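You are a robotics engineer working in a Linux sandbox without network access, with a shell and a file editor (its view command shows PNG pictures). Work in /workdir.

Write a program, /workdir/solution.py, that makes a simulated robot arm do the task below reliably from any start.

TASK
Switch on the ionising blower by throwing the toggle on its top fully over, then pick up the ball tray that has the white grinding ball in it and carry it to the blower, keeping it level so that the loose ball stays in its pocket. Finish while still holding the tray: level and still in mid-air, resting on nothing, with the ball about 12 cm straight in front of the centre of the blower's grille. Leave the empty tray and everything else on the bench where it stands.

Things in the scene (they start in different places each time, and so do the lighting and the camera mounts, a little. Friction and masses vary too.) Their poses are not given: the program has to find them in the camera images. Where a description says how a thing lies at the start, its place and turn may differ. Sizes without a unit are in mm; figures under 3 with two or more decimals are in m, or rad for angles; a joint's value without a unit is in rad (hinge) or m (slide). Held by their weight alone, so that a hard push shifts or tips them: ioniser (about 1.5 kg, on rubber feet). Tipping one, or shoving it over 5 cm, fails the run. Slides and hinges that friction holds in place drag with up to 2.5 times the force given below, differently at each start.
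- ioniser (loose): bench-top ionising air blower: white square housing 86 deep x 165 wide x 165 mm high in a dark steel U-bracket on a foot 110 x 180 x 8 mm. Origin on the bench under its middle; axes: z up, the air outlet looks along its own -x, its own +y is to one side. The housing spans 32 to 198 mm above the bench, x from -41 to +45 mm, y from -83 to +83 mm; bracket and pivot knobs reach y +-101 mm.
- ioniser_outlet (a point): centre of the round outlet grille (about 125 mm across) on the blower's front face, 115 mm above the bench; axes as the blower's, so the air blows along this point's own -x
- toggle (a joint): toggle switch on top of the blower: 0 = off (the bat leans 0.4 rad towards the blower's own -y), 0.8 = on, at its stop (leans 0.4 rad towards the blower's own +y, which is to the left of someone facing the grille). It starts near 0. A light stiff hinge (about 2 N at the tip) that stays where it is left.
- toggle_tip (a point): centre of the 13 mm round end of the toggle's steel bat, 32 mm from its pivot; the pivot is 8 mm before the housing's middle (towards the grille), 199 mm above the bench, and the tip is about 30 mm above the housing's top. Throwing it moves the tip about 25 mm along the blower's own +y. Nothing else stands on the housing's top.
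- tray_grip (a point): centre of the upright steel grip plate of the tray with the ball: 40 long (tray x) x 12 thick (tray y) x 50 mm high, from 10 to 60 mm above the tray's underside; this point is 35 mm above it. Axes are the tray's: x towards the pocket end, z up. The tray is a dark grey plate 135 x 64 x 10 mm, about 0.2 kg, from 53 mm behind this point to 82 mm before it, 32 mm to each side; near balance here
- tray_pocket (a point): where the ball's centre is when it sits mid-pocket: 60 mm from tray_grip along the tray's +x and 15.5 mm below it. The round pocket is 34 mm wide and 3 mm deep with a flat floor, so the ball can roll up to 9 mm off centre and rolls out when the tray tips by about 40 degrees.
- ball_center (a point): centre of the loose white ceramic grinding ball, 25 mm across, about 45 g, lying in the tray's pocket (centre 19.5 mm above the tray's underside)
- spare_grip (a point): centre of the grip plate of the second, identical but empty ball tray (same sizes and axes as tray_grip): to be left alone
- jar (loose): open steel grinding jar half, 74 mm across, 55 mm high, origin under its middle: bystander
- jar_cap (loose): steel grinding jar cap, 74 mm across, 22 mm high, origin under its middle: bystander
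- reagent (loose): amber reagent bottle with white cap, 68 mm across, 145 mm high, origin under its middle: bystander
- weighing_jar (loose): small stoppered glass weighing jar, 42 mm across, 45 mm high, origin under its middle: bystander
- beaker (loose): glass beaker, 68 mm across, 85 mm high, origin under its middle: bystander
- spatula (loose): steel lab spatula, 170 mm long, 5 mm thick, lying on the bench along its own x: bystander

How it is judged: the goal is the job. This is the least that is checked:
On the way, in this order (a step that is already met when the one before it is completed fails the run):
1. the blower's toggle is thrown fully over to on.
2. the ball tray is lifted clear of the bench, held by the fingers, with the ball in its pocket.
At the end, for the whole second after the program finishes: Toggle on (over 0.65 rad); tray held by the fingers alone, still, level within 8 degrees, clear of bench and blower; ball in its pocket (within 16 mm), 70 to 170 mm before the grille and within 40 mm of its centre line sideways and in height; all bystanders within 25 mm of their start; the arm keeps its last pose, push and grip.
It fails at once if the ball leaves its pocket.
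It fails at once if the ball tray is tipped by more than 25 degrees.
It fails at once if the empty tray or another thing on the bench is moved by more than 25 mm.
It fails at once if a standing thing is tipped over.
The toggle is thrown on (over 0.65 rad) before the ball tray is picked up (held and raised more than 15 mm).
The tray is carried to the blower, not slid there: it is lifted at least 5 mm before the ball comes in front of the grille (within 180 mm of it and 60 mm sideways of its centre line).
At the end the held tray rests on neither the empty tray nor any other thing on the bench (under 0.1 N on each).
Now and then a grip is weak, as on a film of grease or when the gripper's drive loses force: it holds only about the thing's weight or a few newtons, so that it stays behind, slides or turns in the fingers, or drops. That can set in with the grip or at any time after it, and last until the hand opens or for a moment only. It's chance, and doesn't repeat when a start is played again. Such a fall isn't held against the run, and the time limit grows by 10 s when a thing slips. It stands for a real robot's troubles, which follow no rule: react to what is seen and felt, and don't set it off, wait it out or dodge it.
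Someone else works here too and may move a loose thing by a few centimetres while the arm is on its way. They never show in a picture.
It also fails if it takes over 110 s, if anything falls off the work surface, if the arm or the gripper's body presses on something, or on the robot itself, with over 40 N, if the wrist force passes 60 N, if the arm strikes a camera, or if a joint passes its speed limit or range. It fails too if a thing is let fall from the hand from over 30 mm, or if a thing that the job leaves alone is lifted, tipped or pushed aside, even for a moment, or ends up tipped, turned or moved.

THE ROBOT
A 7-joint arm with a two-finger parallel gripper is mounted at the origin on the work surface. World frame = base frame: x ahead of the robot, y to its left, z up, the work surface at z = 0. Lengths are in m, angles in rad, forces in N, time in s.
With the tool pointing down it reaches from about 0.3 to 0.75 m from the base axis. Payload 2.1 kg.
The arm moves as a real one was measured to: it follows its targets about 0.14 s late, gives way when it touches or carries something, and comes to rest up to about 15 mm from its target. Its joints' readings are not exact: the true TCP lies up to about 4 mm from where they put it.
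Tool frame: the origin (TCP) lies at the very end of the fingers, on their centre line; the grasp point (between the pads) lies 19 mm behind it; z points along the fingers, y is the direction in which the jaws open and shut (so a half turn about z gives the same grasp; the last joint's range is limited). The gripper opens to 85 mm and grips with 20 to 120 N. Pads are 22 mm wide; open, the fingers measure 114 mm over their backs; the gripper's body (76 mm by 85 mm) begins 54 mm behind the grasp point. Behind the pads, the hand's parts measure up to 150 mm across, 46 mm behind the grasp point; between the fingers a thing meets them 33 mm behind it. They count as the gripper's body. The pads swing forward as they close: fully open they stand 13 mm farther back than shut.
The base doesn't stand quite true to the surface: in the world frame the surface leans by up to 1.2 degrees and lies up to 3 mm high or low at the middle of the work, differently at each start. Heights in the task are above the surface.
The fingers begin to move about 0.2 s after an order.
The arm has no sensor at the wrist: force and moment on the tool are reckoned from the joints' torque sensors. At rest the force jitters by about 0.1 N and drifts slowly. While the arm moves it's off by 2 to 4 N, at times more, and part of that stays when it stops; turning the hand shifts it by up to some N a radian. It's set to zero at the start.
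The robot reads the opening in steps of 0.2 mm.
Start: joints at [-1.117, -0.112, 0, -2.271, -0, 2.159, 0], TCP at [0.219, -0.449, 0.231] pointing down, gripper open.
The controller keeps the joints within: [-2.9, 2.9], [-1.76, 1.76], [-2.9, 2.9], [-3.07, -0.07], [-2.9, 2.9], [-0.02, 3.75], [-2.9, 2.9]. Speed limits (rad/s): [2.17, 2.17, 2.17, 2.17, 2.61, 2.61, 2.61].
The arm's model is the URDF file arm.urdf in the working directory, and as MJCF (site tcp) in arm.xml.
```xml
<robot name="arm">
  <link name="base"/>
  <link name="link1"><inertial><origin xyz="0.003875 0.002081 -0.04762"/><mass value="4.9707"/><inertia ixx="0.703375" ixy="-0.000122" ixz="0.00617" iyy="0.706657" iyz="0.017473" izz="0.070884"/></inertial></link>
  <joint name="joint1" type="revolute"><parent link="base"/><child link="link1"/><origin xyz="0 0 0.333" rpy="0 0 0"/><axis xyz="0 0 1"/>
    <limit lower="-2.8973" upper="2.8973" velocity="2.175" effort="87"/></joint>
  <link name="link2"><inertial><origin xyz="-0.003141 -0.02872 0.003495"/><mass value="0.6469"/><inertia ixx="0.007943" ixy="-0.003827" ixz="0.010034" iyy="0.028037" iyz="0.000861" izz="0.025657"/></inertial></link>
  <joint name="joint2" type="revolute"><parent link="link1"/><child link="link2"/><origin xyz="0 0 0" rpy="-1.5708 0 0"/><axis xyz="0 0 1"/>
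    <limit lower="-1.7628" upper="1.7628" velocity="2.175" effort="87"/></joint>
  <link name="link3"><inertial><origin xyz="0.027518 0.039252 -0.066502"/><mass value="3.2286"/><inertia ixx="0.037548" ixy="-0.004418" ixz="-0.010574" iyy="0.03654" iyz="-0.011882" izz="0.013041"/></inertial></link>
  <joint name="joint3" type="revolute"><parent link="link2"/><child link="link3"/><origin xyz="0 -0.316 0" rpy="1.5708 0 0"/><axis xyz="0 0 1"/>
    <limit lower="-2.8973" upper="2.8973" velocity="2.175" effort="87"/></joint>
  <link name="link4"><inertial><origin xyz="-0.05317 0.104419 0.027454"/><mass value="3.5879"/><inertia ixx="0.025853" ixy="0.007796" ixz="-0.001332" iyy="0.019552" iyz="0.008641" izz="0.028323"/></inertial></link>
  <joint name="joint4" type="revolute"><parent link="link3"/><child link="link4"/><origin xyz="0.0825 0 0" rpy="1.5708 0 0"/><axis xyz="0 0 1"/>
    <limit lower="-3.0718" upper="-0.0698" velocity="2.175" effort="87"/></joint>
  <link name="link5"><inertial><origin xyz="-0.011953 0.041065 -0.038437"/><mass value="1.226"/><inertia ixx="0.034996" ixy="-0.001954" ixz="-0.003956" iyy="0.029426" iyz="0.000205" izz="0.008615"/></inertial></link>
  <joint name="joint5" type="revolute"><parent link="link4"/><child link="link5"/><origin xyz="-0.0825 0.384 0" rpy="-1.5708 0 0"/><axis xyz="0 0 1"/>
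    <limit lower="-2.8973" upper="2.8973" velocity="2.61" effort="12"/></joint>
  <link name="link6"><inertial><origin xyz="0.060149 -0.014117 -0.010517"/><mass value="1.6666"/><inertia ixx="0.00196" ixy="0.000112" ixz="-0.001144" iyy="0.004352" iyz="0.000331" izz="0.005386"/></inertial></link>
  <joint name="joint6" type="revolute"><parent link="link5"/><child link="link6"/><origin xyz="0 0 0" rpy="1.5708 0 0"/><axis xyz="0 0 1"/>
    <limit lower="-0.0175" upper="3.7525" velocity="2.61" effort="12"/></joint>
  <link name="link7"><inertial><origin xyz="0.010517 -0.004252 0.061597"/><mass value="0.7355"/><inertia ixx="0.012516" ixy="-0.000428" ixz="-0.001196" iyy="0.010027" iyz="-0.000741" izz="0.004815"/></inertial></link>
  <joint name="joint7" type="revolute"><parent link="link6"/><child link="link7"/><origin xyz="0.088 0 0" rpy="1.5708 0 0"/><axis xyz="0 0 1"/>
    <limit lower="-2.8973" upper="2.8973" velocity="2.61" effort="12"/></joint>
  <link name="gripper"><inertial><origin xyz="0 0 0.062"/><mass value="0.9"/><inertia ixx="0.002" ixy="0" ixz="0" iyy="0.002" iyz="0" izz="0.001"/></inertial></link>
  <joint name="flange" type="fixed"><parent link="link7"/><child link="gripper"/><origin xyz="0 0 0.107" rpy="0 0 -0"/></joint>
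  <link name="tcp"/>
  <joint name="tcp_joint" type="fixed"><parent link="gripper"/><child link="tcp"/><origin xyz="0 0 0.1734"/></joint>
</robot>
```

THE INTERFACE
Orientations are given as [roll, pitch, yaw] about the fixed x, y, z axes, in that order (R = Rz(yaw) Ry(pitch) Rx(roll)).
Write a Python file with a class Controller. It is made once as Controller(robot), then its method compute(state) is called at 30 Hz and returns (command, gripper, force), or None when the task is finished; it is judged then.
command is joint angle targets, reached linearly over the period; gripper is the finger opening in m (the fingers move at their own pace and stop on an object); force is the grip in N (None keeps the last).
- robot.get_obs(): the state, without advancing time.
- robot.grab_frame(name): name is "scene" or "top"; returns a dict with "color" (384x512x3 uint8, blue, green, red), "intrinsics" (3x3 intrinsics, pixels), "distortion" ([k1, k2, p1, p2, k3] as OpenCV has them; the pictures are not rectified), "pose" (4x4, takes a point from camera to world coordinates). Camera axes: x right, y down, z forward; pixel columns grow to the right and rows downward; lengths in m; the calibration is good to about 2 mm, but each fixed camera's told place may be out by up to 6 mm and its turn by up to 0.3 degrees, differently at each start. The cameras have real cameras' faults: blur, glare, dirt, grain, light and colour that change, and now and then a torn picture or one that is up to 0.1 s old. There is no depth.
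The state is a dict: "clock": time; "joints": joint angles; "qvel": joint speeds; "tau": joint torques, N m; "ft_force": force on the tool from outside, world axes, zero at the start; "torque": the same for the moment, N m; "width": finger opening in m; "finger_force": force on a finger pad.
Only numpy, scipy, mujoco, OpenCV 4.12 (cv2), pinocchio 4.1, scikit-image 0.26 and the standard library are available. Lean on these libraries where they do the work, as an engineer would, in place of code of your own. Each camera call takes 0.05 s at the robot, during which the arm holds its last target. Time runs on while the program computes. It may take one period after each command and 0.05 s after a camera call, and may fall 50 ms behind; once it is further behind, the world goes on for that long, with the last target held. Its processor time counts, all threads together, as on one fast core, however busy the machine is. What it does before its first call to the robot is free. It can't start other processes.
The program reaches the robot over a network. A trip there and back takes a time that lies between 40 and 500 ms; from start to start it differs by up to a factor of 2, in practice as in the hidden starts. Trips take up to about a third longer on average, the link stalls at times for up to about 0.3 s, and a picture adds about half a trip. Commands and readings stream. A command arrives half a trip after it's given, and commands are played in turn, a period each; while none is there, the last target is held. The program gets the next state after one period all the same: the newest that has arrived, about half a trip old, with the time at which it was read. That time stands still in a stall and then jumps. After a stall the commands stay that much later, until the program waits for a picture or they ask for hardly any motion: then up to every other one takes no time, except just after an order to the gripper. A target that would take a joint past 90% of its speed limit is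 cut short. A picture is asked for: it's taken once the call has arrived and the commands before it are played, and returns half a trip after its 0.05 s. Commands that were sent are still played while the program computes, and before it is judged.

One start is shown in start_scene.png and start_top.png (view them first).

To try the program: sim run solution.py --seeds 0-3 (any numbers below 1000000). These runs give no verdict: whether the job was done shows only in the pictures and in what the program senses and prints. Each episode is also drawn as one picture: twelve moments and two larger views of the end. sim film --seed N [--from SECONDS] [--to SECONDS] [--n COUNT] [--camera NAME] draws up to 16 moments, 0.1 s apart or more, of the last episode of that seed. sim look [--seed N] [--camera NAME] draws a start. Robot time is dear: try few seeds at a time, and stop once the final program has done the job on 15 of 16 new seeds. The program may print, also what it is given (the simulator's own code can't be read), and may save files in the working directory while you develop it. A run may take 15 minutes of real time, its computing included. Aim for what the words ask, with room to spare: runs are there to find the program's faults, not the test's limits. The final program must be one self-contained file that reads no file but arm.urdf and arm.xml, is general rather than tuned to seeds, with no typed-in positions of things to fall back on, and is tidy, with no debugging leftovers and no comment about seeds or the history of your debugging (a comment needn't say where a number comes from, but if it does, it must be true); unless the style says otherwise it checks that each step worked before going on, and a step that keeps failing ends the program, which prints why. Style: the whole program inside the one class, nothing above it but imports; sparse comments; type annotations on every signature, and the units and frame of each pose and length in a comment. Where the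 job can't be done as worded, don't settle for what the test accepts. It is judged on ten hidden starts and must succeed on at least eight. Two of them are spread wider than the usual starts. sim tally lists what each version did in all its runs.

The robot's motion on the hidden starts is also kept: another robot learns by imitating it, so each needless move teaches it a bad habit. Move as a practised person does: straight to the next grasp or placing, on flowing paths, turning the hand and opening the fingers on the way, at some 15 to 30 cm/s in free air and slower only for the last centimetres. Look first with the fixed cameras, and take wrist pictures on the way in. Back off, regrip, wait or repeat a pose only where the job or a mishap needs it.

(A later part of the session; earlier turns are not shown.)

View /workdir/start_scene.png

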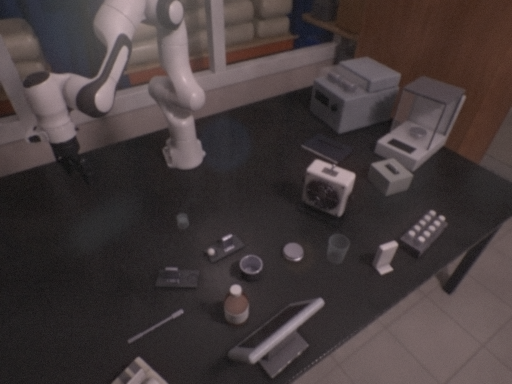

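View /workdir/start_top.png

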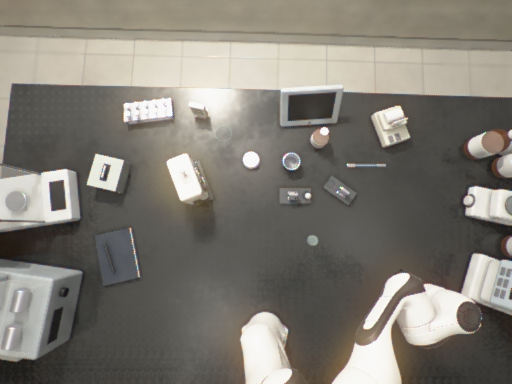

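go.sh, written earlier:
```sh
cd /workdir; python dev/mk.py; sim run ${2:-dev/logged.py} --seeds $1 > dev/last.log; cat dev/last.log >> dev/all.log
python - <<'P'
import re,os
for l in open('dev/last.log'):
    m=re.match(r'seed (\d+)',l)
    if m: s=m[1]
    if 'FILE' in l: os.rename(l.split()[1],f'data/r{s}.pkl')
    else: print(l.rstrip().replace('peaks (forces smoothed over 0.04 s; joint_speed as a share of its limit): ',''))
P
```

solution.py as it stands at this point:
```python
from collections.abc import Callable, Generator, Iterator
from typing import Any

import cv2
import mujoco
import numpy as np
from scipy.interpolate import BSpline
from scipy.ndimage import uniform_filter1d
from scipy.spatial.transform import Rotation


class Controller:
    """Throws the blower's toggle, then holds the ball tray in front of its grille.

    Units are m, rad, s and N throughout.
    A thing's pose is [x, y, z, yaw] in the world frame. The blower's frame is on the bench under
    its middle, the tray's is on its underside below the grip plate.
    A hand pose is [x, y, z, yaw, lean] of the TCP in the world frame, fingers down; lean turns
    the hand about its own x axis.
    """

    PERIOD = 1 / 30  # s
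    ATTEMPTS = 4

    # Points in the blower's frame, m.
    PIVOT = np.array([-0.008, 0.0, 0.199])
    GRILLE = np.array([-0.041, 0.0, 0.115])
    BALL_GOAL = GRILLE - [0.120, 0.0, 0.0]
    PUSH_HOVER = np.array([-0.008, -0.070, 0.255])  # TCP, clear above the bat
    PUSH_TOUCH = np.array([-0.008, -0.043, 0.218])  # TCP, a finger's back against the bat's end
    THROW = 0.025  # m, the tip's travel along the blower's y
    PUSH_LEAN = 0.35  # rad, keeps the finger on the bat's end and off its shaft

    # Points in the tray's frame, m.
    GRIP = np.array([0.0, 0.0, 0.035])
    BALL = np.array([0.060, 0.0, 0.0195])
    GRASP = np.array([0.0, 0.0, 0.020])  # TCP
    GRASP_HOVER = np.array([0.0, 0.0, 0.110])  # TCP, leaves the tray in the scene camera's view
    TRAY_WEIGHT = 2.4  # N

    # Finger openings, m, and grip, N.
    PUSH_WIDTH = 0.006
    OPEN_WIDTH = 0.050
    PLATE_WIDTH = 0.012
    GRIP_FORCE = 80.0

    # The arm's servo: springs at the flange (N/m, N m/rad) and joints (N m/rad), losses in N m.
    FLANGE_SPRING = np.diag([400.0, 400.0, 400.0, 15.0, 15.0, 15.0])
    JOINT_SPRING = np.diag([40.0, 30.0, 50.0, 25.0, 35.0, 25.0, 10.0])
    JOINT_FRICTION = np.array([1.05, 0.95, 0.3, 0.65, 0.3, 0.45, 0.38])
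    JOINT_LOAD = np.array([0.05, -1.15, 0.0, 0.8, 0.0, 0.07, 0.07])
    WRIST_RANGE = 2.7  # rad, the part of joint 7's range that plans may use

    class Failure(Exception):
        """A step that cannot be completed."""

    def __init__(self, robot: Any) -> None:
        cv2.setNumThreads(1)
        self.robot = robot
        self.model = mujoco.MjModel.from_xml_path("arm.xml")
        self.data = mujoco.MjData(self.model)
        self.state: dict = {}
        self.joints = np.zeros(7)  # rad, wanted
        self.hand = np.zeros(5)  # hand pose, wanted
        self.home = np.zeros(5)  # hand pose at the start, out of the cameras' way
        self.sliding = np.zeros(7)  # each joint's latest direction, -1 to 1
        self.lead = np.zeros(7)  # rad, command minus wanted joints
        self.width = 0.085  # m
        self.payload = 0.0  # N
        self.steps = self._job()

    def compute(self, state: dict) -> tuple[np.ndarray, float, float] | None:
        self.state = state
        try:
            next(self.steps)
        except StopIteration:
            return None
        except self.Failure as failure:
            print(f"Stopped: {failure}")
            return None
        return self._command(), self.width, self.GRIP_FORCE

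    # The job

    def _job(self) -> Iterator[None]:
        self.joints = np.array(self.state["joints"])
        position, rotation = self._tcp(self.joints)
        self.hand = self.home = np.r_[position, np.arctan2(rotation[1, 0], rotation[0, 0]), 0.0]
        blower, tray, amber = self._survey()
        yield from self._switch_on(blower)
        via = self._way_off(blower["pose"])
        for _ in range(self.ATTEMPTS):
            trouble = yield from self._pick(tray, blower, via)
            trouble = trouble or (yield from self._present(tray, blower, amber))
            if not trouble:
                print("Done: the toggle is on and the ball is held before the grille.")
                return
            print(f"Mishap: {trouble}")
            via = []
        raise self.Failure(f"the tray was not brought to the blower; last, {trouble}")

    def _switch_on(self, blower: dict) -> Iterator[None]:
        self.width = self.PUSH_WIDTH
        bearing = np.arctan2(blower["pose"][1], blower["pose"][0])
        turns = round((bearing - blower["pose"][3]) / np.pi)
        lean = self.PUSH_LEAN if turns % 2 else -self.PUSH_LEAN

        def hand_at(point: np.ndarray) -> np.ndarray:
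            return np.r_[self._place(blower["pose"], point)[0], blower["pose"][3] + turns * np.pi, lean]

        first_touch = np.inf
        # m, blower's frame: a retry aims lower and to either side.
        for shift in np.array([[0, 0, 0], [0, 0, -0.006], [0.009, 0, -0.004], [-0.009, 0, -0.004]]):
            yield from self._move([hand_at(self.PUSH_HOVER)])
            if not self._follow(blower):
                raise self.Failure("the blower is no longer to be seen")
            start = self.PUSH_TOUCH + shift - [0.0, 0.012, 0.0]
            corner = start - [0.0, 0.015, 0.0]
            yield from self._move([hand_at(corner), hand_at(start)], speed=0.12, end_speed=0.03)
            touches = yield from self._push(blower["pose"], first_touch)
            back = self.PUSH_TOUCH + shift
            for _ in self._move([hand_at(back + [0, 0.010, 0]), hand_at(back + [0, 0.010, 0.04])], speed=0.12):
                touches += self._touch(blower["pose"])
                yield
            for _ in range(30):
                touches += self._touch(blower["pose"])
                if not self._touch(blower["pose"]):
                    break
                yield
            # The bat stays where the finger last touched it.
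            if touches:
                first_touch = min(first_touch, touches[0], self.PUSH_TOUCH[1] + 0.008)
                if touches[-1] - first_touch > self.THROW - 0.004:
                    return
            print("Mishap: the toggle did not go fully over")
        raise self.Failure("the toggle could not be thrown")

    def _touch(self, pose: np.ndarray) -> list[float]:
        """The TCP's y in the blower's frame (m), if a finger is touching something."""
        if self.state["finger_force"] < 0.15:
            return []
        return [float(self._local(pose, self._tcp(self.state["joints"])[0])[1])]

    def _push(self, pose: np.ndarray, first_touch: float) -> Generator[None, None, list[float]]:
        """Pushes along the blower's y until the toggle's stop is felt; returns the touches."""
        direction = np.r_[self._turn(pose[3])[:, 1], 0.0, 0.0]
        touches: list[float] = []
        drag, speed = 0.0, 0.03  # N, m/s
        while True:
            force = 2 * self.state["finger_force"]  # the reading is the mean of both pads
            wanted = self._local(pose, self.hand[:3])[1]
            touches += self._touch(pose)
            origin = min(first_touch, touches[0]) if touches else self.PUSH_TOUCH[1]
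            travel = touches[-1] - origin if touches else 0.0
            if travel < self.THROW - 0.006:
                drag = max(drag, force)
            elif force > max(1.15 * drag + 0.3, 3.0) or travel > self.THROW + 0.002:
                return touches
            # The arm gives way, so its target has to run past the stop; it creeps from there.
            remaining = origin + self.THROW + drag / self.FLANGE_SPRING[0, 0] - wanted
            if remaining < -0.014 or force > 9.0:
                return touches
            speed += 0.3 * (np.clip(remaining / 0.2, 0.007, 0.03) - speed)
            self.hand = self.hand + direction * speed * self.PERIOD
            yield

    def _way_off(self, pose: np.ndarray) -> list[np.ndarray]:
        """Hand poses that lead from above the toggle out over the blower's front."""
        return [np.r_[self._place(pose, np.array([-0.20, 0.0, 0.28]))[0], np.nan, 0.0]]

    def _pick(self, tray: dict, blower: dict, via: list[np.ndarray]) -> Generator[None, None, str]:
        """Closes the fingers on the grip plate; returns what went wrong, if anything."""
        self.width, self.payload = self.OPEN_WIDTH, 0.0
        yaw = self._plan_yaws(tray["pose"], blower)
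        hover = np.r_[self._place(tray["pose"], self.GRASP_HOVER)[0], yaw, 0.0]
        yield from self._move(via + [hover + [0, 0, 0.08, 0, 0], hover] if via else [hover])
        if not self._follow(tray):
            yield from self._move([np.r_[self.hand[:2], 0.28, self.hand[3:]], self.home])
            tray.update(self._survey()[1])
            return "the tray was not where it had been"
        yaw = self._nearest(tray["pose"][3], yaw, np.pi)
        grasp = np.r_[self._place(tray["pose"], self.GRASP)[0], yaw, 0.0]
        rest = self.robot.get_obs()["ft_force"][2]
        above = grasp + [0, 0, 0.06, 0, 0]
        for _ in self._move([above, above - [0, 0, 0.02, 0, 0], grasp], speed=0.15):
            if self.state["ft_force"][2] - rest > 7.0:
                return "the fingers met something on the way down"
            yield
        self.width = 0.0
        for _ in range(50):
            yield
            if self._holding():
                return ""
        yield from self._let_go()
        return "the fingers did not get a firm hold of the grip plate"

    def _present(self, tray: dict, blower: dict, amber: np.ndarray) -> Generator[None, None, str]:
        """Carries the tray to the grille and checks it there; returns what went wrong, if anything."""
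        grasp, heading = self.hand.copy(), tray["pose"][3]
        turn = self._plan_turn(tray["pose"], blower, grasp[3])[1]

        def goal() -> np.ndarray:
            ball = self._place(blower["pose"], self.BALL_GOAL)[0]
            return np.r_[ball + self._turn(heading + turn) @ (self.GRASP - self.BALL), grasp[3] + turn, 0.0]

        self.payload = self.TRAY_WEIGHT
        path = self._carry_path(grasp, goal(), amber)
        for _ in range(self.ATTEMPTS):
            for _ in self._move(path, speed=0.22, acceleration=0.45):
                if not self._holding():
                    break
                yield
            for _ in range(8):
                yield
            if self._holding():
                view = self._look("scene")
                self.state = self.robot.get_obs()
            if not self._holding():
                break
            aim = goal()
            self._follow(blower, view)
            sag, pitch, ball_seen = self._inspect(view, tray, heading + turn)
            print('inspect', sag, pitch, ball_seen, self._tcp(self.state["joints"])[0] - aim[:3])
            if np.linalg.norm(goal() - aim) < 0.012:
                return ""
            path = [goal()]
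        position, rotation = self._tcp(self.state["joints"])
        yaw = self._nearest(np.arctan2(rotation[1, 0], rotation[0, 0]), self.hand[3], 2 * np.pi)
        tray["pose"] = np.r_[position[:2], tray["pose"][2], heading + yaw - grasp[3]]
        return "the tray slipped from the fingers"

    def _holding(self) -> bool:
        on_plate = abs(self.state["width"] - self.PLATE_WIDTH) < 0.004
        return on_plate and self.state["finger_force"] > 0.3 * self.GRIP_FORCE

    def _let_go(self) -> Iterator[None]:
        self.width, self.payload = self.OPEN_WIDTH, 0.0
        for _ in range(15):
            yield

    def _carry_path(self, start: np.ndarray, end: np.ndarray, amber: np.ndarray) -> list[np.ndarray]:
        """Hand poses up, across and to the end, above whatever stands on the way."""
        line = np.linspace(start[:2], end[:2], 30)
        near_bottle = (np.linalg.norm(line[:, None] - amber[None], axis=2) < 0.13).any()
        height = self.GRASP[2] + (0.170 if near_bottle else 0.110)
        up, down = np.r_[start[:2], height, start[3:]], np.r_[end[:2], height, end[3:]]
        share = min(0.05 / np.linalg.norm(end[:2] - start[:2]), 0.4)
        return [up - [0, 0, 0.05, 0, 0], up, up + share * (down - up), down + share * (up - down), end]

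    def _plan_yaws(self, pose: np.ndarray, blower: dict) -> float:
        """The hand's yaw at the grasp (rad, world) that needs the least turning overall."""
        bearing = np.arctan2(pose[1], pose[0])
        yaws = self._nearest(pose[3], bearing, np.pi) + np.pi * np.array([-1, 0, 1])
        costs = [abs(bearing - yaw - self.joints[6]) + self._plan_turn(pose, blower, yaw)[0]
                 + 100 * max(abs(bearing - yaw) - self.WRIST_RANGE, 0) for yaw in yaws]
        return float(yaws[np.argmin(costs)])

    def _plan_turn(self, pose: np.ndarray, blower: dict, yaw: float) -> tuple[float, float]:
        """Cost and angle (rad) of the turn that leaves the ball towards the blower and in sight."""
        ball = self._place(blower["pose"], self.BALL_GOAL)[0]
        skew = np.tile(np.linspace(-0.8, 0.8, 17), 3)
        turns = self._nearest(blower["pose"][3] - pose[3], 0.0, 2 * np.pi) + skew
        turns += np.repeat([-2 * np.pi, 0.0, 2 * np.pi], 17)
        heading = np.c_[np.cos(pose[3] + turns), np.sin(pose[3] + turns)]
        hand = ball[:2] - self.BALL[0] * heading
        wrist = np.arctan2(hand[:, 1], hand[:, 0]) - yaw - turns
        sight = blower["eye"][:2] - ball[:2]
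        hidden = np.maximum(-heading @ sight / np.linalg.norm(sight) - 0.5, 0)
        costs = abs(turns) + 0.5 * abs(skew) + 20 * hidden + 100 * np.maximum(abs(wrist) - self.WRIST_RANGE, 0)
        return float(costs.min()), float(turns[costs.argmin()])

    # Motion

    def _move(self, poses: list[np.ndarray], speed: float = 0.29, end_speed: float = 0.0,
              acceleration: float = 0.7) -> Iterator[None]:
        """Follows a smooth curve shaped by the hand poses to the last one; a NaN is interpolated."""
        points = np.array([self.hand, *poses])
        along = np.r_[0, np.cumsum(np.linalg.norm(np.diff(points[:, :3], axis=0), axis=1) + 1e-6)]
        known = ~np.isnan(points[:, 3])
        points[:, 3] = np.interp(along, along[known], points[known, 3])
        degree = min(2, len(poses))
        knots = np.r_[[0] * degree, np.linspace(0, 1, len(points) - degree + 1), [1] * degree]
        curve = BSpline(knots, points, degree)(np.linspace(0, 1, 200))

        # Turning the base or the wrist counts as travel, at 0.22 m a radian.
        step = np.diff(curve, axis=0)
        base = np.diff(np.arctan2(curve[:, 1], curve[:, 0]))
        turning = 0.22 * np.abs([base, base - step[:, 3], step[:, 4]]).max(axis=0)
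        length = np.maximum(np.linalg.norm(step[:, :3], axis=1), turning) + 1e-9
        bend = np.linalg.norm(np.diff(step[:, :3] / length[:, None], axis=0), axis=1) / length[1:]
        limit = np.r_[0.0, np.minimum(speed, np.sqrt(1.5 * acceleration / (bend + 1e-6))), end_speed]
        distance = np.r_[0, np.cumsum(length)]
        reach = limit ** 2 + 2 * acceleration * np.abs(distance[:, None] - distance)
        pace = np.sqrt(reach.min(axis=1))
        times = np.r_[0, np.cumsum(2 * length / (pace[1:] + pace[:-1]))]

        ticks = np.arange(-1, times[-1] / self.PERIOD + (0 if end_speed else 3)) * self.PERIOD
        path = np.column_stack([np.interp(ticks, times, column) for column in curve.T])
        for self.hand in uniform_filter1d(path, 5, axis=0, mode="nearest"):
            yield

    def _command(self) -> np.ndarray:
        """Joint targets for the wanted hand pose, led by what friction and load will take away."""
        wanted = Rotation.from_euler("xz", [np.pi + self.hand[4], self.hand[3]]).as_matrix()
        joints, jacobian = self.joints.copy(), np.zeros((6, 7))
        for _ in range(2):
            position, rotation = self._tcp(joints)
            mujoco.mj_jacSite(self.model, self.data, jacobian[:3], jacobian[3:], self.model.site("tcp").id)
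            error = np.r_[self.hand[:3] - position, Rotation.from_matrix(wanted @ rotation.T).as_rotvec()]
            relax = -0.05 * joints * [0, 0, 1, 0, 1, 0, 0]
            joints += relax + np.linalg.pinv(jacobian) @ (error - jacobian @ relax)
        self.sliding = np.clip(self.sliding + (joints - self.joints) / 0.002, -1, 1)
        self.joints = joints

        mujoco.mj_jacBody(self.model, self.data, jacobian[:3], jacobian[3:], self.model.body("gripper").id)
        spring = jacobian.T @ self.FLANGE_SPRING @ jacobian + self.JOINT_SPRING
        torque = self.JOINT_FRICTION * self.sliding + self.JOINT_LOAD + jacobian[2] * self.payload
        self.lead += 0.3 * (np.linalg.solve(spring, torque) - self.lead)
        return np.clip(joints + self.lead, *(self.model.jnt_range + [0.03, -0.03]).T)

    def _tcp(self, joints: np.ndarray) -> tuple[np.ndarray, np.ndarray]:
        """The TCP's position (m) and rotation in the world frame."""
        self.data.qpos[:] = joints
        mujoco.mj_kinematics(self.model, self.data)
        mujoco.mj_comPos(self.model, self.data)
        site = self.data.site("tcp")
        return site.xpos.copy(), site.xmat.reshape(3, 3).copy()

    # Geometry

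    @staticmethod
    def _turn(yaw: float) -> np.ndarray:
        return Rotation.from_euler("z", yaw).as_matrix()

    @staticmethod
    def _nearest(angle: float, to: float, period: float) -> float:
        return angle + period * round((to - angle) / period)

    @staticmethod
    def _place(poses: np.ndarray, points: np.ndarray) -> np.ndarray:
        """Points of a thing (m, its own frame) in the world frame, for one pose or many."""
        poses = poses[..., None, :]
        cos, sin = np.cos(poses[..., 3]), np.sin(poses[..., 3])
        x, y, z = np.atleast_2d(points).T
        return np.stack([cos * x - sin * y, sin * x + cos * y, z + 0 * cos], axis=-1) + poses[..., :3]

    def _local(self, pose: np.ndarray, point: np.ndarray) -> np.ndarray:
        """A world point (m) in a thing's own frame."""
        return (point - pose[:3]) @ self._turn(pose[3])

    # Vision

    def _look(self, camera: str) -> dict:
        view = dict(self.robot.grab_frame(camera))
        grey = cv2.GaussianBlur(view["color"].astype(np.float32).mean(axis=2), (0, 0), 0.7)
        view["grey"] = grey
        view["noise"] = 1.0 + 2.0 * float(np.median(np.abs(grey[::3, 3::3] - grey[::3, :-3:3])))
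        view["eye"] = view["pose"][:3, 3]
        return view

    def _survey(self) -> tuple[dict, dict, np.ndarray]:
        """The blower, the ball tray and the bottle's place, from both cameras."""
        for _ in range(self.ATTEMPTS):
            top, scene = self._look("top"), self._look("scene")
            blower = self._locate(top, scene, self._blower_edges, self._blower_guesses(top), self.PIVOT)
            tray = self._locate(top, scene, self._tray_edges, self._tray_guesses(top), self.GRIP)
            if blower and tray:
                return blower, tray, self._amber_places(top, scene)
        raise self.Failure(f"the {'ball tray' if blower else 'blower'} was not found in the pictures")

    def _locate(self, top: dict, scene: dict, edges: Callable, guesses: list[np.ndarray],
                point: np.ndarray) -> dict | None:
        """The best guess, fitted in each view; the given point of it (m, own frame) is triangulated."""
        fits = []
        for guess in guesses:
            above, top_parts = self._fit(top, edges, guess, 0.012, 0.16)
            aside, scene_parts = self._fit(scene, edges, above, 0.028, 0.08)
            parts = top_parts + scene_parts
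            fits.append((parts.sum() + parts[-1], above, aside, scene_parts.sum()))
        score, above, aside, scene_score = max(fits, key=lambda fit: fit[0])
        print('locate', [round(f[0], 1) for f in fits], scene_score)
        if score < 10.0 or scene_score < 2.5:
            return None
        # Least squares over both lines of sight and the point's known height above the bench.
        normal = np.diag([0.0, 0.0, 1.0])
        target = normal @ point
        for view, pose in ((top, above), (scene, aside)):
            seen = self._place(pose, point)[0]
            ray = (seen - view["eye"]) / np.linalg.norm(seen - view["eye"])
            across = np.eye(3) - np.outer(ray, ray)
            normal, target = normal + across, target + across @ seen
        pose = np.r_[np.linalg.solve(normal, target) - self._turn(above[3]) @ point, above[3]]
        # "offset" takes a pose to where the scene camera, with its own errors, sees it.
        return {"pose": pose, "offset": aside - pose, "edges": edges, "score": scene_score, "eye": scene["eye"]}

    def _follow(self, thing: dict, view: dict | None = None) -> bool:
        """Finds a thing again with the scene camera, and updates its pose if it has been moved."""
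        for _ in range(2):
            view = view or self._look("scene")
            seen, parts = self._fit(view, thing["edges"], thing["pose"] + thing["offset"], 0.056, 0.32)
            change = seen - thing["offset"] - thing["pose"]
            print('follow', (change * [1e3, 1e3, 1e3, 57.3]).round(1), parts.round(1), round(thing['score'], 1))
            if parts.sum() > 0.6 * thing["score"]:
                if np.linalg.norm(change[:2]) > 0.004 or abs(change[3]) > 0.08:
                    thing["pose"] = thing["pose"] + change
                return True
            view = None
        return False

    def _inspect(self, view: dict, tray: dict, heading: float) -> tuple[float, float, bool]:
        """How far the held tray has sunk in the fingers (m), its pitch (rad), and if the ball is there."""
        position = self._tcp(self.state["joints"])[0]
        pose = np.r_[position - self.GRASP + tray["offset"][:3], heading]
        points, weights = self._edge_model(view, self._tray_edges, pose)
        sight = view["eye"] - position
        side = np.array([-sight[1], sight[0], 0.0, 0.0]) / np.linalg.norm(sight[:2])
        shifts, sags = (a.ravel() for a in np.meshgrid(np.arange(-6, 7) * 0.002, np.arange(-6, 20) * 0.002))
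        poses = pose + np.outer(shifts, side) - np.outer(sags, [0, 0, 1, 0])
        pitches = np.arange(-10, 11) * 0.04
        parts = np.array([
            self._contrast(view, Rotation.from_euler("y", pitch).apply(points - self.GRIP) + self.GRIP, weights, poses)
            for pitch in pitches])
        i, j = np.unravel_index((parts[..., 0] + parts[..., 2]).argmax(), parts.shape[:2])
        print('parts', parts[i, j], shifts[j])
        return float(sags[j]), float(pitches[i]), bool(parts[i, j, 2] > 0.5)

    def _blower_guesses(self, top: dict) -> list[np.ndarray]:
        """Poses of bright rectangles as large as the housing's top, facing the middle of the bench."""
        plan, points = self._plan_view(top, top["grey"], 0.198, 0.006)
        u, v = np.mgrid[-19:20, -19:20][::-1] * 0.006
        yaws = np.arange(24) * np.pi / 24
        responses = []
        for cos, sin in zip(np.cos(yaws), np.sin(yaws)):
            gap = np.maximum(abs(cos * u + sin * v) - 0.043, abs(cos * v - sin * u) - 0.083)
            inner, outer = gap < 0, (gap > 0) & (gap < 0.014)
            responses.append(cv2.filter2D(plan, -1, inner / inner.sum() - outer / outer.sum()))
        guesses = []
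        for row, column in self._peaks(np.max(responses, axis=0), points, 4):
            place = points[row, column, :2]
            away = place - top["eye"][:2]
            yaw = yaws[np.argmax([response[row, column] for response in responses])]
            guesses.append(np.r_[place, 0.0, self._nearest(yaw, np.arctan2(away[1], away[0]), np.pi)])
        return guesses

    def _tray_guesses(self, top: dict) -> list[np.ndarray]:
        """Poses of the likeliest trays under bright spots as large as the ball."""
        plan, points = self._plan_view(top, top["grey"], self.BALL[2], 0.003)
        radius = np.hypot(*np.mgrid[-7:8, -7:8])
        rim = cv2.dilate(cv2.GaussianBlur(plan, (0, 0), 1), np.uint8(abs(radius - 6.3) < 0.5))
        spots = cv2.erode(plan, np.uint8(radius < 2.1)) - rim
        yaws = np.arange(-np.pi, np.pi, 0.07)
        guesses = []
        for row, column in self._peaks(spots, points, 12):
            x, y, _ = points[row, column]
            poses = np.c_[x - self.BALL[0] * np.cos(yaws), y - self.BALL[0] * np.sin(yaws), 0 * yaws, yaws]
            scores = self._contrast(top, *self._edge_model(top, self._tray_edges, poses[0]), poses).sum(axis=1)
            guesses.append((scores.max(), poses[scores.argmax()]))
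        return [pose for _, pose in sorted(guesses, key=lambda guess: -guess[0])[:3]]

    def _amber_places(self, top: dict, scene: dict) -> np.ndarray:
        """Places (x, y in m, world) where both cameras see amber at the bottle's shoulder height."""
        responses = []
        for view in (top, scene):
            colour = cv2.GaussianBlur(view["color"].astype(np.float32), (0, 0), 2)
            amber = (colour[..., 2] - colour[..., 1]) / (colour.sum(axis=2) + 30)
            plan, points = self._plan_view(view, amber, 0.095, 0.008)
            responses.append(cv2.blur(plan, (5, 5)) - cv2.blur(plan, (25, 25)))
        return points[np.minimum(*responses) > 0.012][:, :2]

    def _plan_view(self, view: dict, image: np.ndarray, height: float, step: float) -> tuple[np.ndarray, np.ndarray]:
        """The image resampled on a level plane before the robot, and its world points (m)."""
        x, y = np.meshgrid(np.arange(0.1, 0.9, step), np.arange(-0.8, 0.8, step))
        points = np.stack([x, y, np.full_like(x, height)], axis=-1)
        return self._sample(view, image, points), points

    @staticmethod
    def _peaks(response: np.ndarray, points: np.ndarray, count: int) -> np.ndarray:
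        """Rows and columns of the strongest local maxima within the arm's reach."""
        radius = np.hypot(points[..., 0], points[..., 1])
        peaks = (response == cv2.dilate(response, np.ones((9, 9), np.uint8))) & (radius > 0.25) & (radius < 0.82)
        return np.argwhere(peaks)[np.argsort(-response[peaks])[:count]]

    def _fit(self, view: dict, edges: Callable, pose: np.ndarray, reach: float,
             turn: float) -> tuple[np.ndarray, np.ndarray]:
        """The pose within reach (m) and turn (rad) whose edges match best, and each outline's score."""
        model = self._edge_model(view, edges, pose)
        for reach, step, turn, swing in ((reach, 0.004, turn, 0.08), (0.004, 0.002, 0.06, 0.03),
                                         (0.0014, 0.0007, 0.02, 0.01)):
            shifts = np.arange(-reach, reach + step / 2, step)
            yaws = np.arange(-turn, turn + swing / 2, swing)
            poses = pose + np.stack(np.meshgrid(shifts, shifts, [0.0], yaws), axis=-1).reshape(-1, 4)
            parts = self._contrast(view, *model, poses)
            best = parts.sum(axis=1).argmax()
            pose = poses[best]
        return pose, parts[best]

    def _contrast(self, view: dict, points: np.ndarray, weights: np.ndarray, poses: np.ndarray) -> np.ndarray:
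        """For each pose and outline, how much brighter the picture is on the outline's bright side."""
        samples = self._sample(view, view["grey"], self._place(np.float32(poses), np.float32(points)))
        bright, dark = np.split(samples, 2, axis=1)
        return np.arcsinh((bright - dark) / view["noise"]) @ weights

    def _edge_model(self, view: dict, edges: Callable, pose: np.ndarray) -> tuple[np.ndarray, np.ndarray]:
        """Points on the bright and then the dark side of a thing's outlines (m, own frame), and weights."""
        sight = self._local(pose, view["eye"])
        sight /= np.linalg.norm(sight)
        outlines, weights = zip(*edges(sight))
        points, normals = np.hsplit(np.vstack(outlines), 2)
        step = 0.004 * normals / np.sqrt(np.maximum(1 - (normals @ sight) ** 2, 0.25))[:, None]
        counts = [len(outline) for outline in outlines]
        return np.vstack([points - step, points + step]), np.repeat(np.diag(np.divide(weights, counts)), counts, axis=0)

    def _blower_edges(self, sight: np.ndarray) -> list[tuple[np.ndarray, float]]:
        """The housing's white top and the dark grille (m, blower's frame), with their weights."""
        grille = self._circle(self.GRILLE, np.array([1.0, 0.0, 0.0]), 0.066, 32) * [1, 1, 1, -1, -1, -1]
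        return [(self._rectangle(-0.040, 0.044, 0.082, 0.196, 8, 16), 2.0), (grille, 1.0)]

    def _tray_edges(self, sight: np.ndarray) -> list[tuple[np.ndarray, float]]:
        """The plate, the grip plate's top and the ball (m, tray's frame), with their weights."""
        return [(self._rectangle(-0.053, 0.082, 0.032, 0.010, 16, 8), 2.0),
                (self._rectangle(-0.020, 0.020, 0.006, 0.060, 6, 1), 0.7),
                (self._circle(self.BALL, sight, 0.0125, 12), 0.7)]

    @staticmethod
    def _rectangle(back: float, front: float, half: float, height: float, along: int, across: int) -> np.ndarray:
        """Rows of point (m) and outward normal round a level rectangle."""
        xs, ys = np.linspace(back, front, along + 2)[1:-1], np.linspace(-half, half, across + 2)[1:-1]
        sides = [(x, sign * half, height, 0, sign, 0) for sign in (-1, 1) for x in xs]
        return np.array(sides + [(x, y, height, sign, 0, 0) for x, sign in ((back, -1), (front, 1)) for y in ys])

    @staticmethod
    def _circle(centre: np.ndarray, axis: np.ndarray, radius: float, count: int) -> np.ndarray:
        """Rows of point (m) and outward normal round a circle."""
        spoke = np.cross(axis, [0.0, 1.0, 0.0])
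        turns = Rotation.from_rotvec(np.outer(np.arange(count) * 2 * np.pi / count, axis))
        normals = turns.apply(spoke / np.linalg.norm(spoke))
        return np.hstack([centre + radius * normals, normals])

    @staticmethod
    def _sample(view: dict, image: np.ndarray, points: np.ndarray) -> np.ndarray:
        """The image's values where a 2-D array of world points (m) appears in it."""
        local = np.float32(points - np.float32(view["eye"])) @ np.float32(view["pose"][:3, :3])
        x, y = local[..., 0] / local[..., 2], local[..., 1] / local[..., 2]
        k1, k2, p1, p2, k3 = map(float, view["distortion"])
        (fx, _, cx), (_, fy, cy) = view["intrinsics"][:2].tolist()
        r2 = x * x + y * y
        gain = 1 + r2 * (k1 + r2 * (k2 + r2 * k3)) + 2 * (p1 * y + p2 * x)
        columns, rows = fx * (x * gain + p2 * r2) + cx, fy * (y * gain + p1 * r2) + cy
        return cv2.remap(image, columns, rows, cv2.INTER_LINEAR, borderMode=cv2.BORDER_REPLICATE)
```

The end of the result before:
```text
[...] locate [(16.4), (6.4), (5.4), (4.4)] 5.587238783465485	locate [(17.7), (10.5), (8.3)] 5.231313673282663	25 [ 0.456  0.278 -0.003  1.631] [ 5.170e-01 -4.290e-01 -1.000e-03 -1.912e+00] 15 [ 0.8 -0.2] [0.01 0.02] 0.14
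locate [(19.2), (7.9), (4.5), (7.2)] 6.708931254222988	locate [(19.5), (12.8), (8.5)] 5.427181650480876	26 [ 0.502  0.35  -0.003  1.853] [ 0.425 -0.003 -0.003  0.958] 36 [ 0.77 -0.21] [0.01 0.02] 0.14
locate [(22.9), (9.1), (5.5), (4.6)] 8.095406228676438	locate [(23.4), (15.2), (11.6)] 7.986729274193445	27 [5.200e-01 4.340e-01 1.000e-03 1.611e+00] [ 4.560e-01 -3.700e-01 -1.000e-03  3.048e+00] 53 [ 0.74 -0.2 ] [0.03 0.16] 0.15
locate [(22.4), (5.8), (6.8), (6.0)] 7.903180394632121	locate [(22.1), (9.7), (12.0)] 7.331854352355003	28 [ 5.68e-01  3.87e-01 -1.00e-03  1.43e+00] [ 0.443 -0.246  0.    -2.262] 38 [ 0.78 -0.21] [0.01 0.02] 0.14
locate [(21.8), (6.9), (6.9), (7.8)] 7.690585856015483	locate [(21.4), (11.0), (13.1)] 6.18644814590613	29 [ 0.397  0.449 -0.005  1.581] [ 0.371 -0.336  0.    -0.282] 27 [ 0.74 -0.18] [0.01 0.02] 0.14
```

```bash
cd /workdir; python - <<'E'
s=open('solution.py').read()
a=s.index("        yield from self._switch_on(blower)"); b=s.index("    def _touch(")
s=s[:a]+'''        yield from self._switch_on(blower, tray)
        for _ in range(self.ATTEMPTS):
            trouble = (yield from self._pick(tray, blower)) or (yield from self._present(tray, blower, amber))
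            if not trouble:
                print("Done: the toggle is on and the ball is held before the grille.")
                return
            print(f"Mishap: {trouble}")
            self.width, self.payload = self.OPEN_WIDTH, 0.0
            yield from self._move([self._hover(tray, blower)])
        raise self.Failure(f"the tray was not brought to the blower; last, {trouble}")

    def _switch_on(self, blower: dict, tray: dict) -> Iterator[None]:
        """Throws the toggle with the back of a finger and goes on to above the tray."""
        bearing = np.arctan2(blower["pose"][1], blower["pose"][0])
        turns = round((bearing - blower["pose"][3]) / np.pi)
        lean = self.PUSH_LEAN if turns % 2 else -self.PUSH_LEAN

        def hand_at(point: np.ndarray) -> np.ndarray:
            return np.r_[self._place(blower["pose"], point)[0], blower["pose"][3] + turns * np.pi, lean]

        origin = np.inf  # m, the TCP's y in the blower's frame when it first met the bat
        # m, blower's frame: a retry aims lower and to either side.
        for shift in np.array([[0, 0, 0], [0, 0, -0.006], [0.009, 0, -0.004], [-0.009, 0, -0.004]]):
            self.width = self.PUSH_WIDTH
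            yield from self._move([hand_at(self.PUSH_HOVER)])
            if not self._follow(blower):
                raise self.Failure("the blower is no longer to be seen")
            start = self.PUSH_TOUCH + shift - [0.0, 0.012, 0.0]
            yield from self._move([hand_at(start - [0, 0.015, 0]), hand_at(start)], speed=0.12, end_speed=0.03)
            touches = yield from self._push(blower["pose"], origin)
            origin = min([origin, *touches[:1]])

            back = self.PUSH_TOUCH + shift + [0.0, 0.012, 0.004]
            clear, hover = hand_at(back + [0, 0, 0.04]), self._hover(tray, blower)
            away = (hover - clear)[:2] / np.linalg.norm((hover - clear)[:2])
            beyond = np.r_[clear[:2] + 0.16 * away, clear[2], np.nan, 0.0]
            onward = self._move([hand_at(back), clear, beyond, hover + [0, 0, 0.05, 0, 0], hover])
            for _ in onward:
                touches += self._touch(blower["pose"])
                yield
                if self._tcp(self.state["joints"])[0][2] > clear[2] - 0.02:
                    break
            # The bat stays where the finger last touched it.
            print('toggle', origin, touches[-1:] and touches[-1] - origin, touches and max(touches) - origin)
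            if touches and touches[-1] - origin > self.THROW - 0.004:
                self.width = self.OPEN_WIDTH
                yield from onward
                return
            print("Mishap: the toggle did not go fully over")
            origin = min(origin, self.PUSH_TOUCH[1] + 0.006)
            yield from self._brake()
        raise self.Failure("the toggle could not be thrown")

'''+s[b:]
s=s.replace("def _push(self, pose: np.ndarray, first_touch: float)","def _push(self, pose: np.ndarray, earlier: float)").replace("origin = min(first_touch, touches[0]) if touches else self.PUSH_TOUCH[1]","origin = min(earlier, touches[0] if touches else self.PUSH_TOUCH[1])")
a=s.index("    def _way_off("); b=s.index("        if not self._follow(tray):")
s=s[:a]+'''    def _pick(self, tray: dict, blower: dict) -> Generator[None, None, str]:
        """From above the tray, closes the fingers on its grip plate; returns what went wrong, if anything."""
'''+s[b:]
s=s.replace("yaw = self._nearest(tray[\"pose\"][3], yaw, np.pi)","yaw = self._nearest(tray[\"pose\"][3], self.hand[3], np.pi)")
s=s.replace('''    def _plan_yaws(self, pose: np.ndarray, blower: dict) -> float:
        """The hand's yaw at the grasp (rad, world) that needs the least turning overall."""
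''','''    def _hover(self, tray: dict, blower: dict) -> np.ndarray:
        """The hand pose above the tray that needs the least turning overall."""
        pose = tray["pose"]
''').replace("return float(yaws[np.argmin(costs)])","return np.r_[self._place(pose, self.GRASP_HOVER)[0], yaws[np.argmin(costs)], 0.0]")
s=s.replace('''    def _command(self)''','''    def _brake(self) -> Iterator[None]:
        """Brings a move that was broken off gently to rest."""
        for step in np.linspace(self.stride, 0 * self.stride, 10)[1:]:
            self.hand = self.hand + step
            yield

    def _command(self)''')
s=s.replace('''        self.state = state
        try:''','''        self.state, before = state, self.hand
        try:''').replace('''        return self._command(), self.width''','''        self.stride = self.hand - before
        return self._command(), self.width''').replace('''        self.home = np.zeros(5)''','''        self.stride = np.zeros(5)  # its change over the last period
        self.home = np.zeros(5)''')
s=s.replace('''                if not self._holding():
                    break
                yield
            for _ in range(8):''','''                if not self._holding():
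                    yield from self._brake()
                    break
                yield
            for _ in range(8):''')
s=s.replace("print('locate', [round(f[0], 1) for f in fits], scene_score)\n        ","")
open('solution.py','w').write(s)
E
bash dev/go.sh 0-3
```

```text
seed 0: ran (18.36 s, 0.3 s of it while the program computed)
  {'wrist_N': 5.29, 'joint_speed': 0.39}
  printed:
    follow [-0.7 -0.   0.   0. ] [6.2 1.5] 7.6
    toggle -0.03848115424564334 0.024307091608285706 0.02516704705805471
    follow [-0.  -0.7  0.  -0.6] [3.2 2.  1.7] 7.0
    follow [-0. -0.  0.  0.] [6.2 1.3] 7.6
    parts [1.95136619 0.06972155 1.55233283] 0.012
    inspect -0.008 -0.04 True [ 0.00187405  0.00093012 -0.00092251]
    Done: the toggle is on and the ball is held before the grille.
seed 1: ran (23.42 s, 0.47 s of it while the program computed)
  {'wrist_N': 9.17, 'joint_speed': 0.36}
  printed:
    follow [-0. -0.  0.  0.] [5.7 1.6] 6.9
    toggle -0.04059044976801832 0.027398541791563834 0.030548802301813897
    follow [-0.7  0.7  0.   0. ] [2.8 1.7 1.5] 6.5
    follow [-2.   4.7  0.  -5.2] [5.  1.2] 6.9
    parts [2.73469046 0.72667996 1.64029313] -0.002
    inspect -0.006 -0.08 True [-0.00073534  0.00028089 -0.00063559]
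    follow [ 6.7  0.6  0.  -2.3] [4.9 1.3] 6.9
    parts [3.10541411 0.71253132 1.31847349] -0.004
    inspect -0.006 0.0 True [ 0.00183909  0.00085829 -0.00185418]
    Done: the toggle is on and the ball is held before the grille.
seed 2: ran (19.5 s, 0.41 s of it while the program computed)
  {'wrist_N': 4.27, 'joint_speed': 0.31}
  printed:
    follow [ 0. -0.  0.  0.] [6.2 1.9] 8.1
    toggle -0.03349200829281881 0.022011502637332127 0.023052669144664813
    follow [0.  0.7 0.  0.6] [3.7 2.  2.1] 7.8
    follow [ 0.  -0.   0.  -0.6] [6.2 1.8] 8.1
    parts [2.92606587 0.20059445 2.05463233] 0.01
    inspect -0.002 -0.04 True [-1.51837556e-03  8.81280695e-04 -5.27768883e-05]
    Done: the toggle is on and the ball is held before the grille.
seed 3: ran (20.71 s, 0.35 s of it while the program computed)
  {'wrist_N': 5.27, 'joint_speed': 0.39}; upsets: ['ioniser was moved 25 mm at 3.9 s']
  printed:
    follow [-12.6  21.3   0.    1.1] [6.1 2. ] 8.1
    toggle -0.03265589867822302 0.02347512835031417 0.024242861039070272
    follow [0.7 0.7 0.  1.7] [3.6 1.7 2.2] 8.4
    follow [ 0.7 -0.7  0.  -0.6] [6.2 1.9] 8.1
    parts [ 3.38353898 -0.42823132  2.12211814] 0.012
    inspect 0.002 -0.08 True [-0.00076629  0.00110842  0.00053593]
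    Done: the toggle is on and the ball is held before the grille.
seed 0 drawn, picture: /workdir/pics/film_38_0.png
seed 1 drawn, picture: /workdir/pics/film_38_1.png
seed 2 drawn, picture: /workdir/pics/film_38_2.png
seed 3 drawn, picture: /workdir/pics/film_38_3.png
4 run
```

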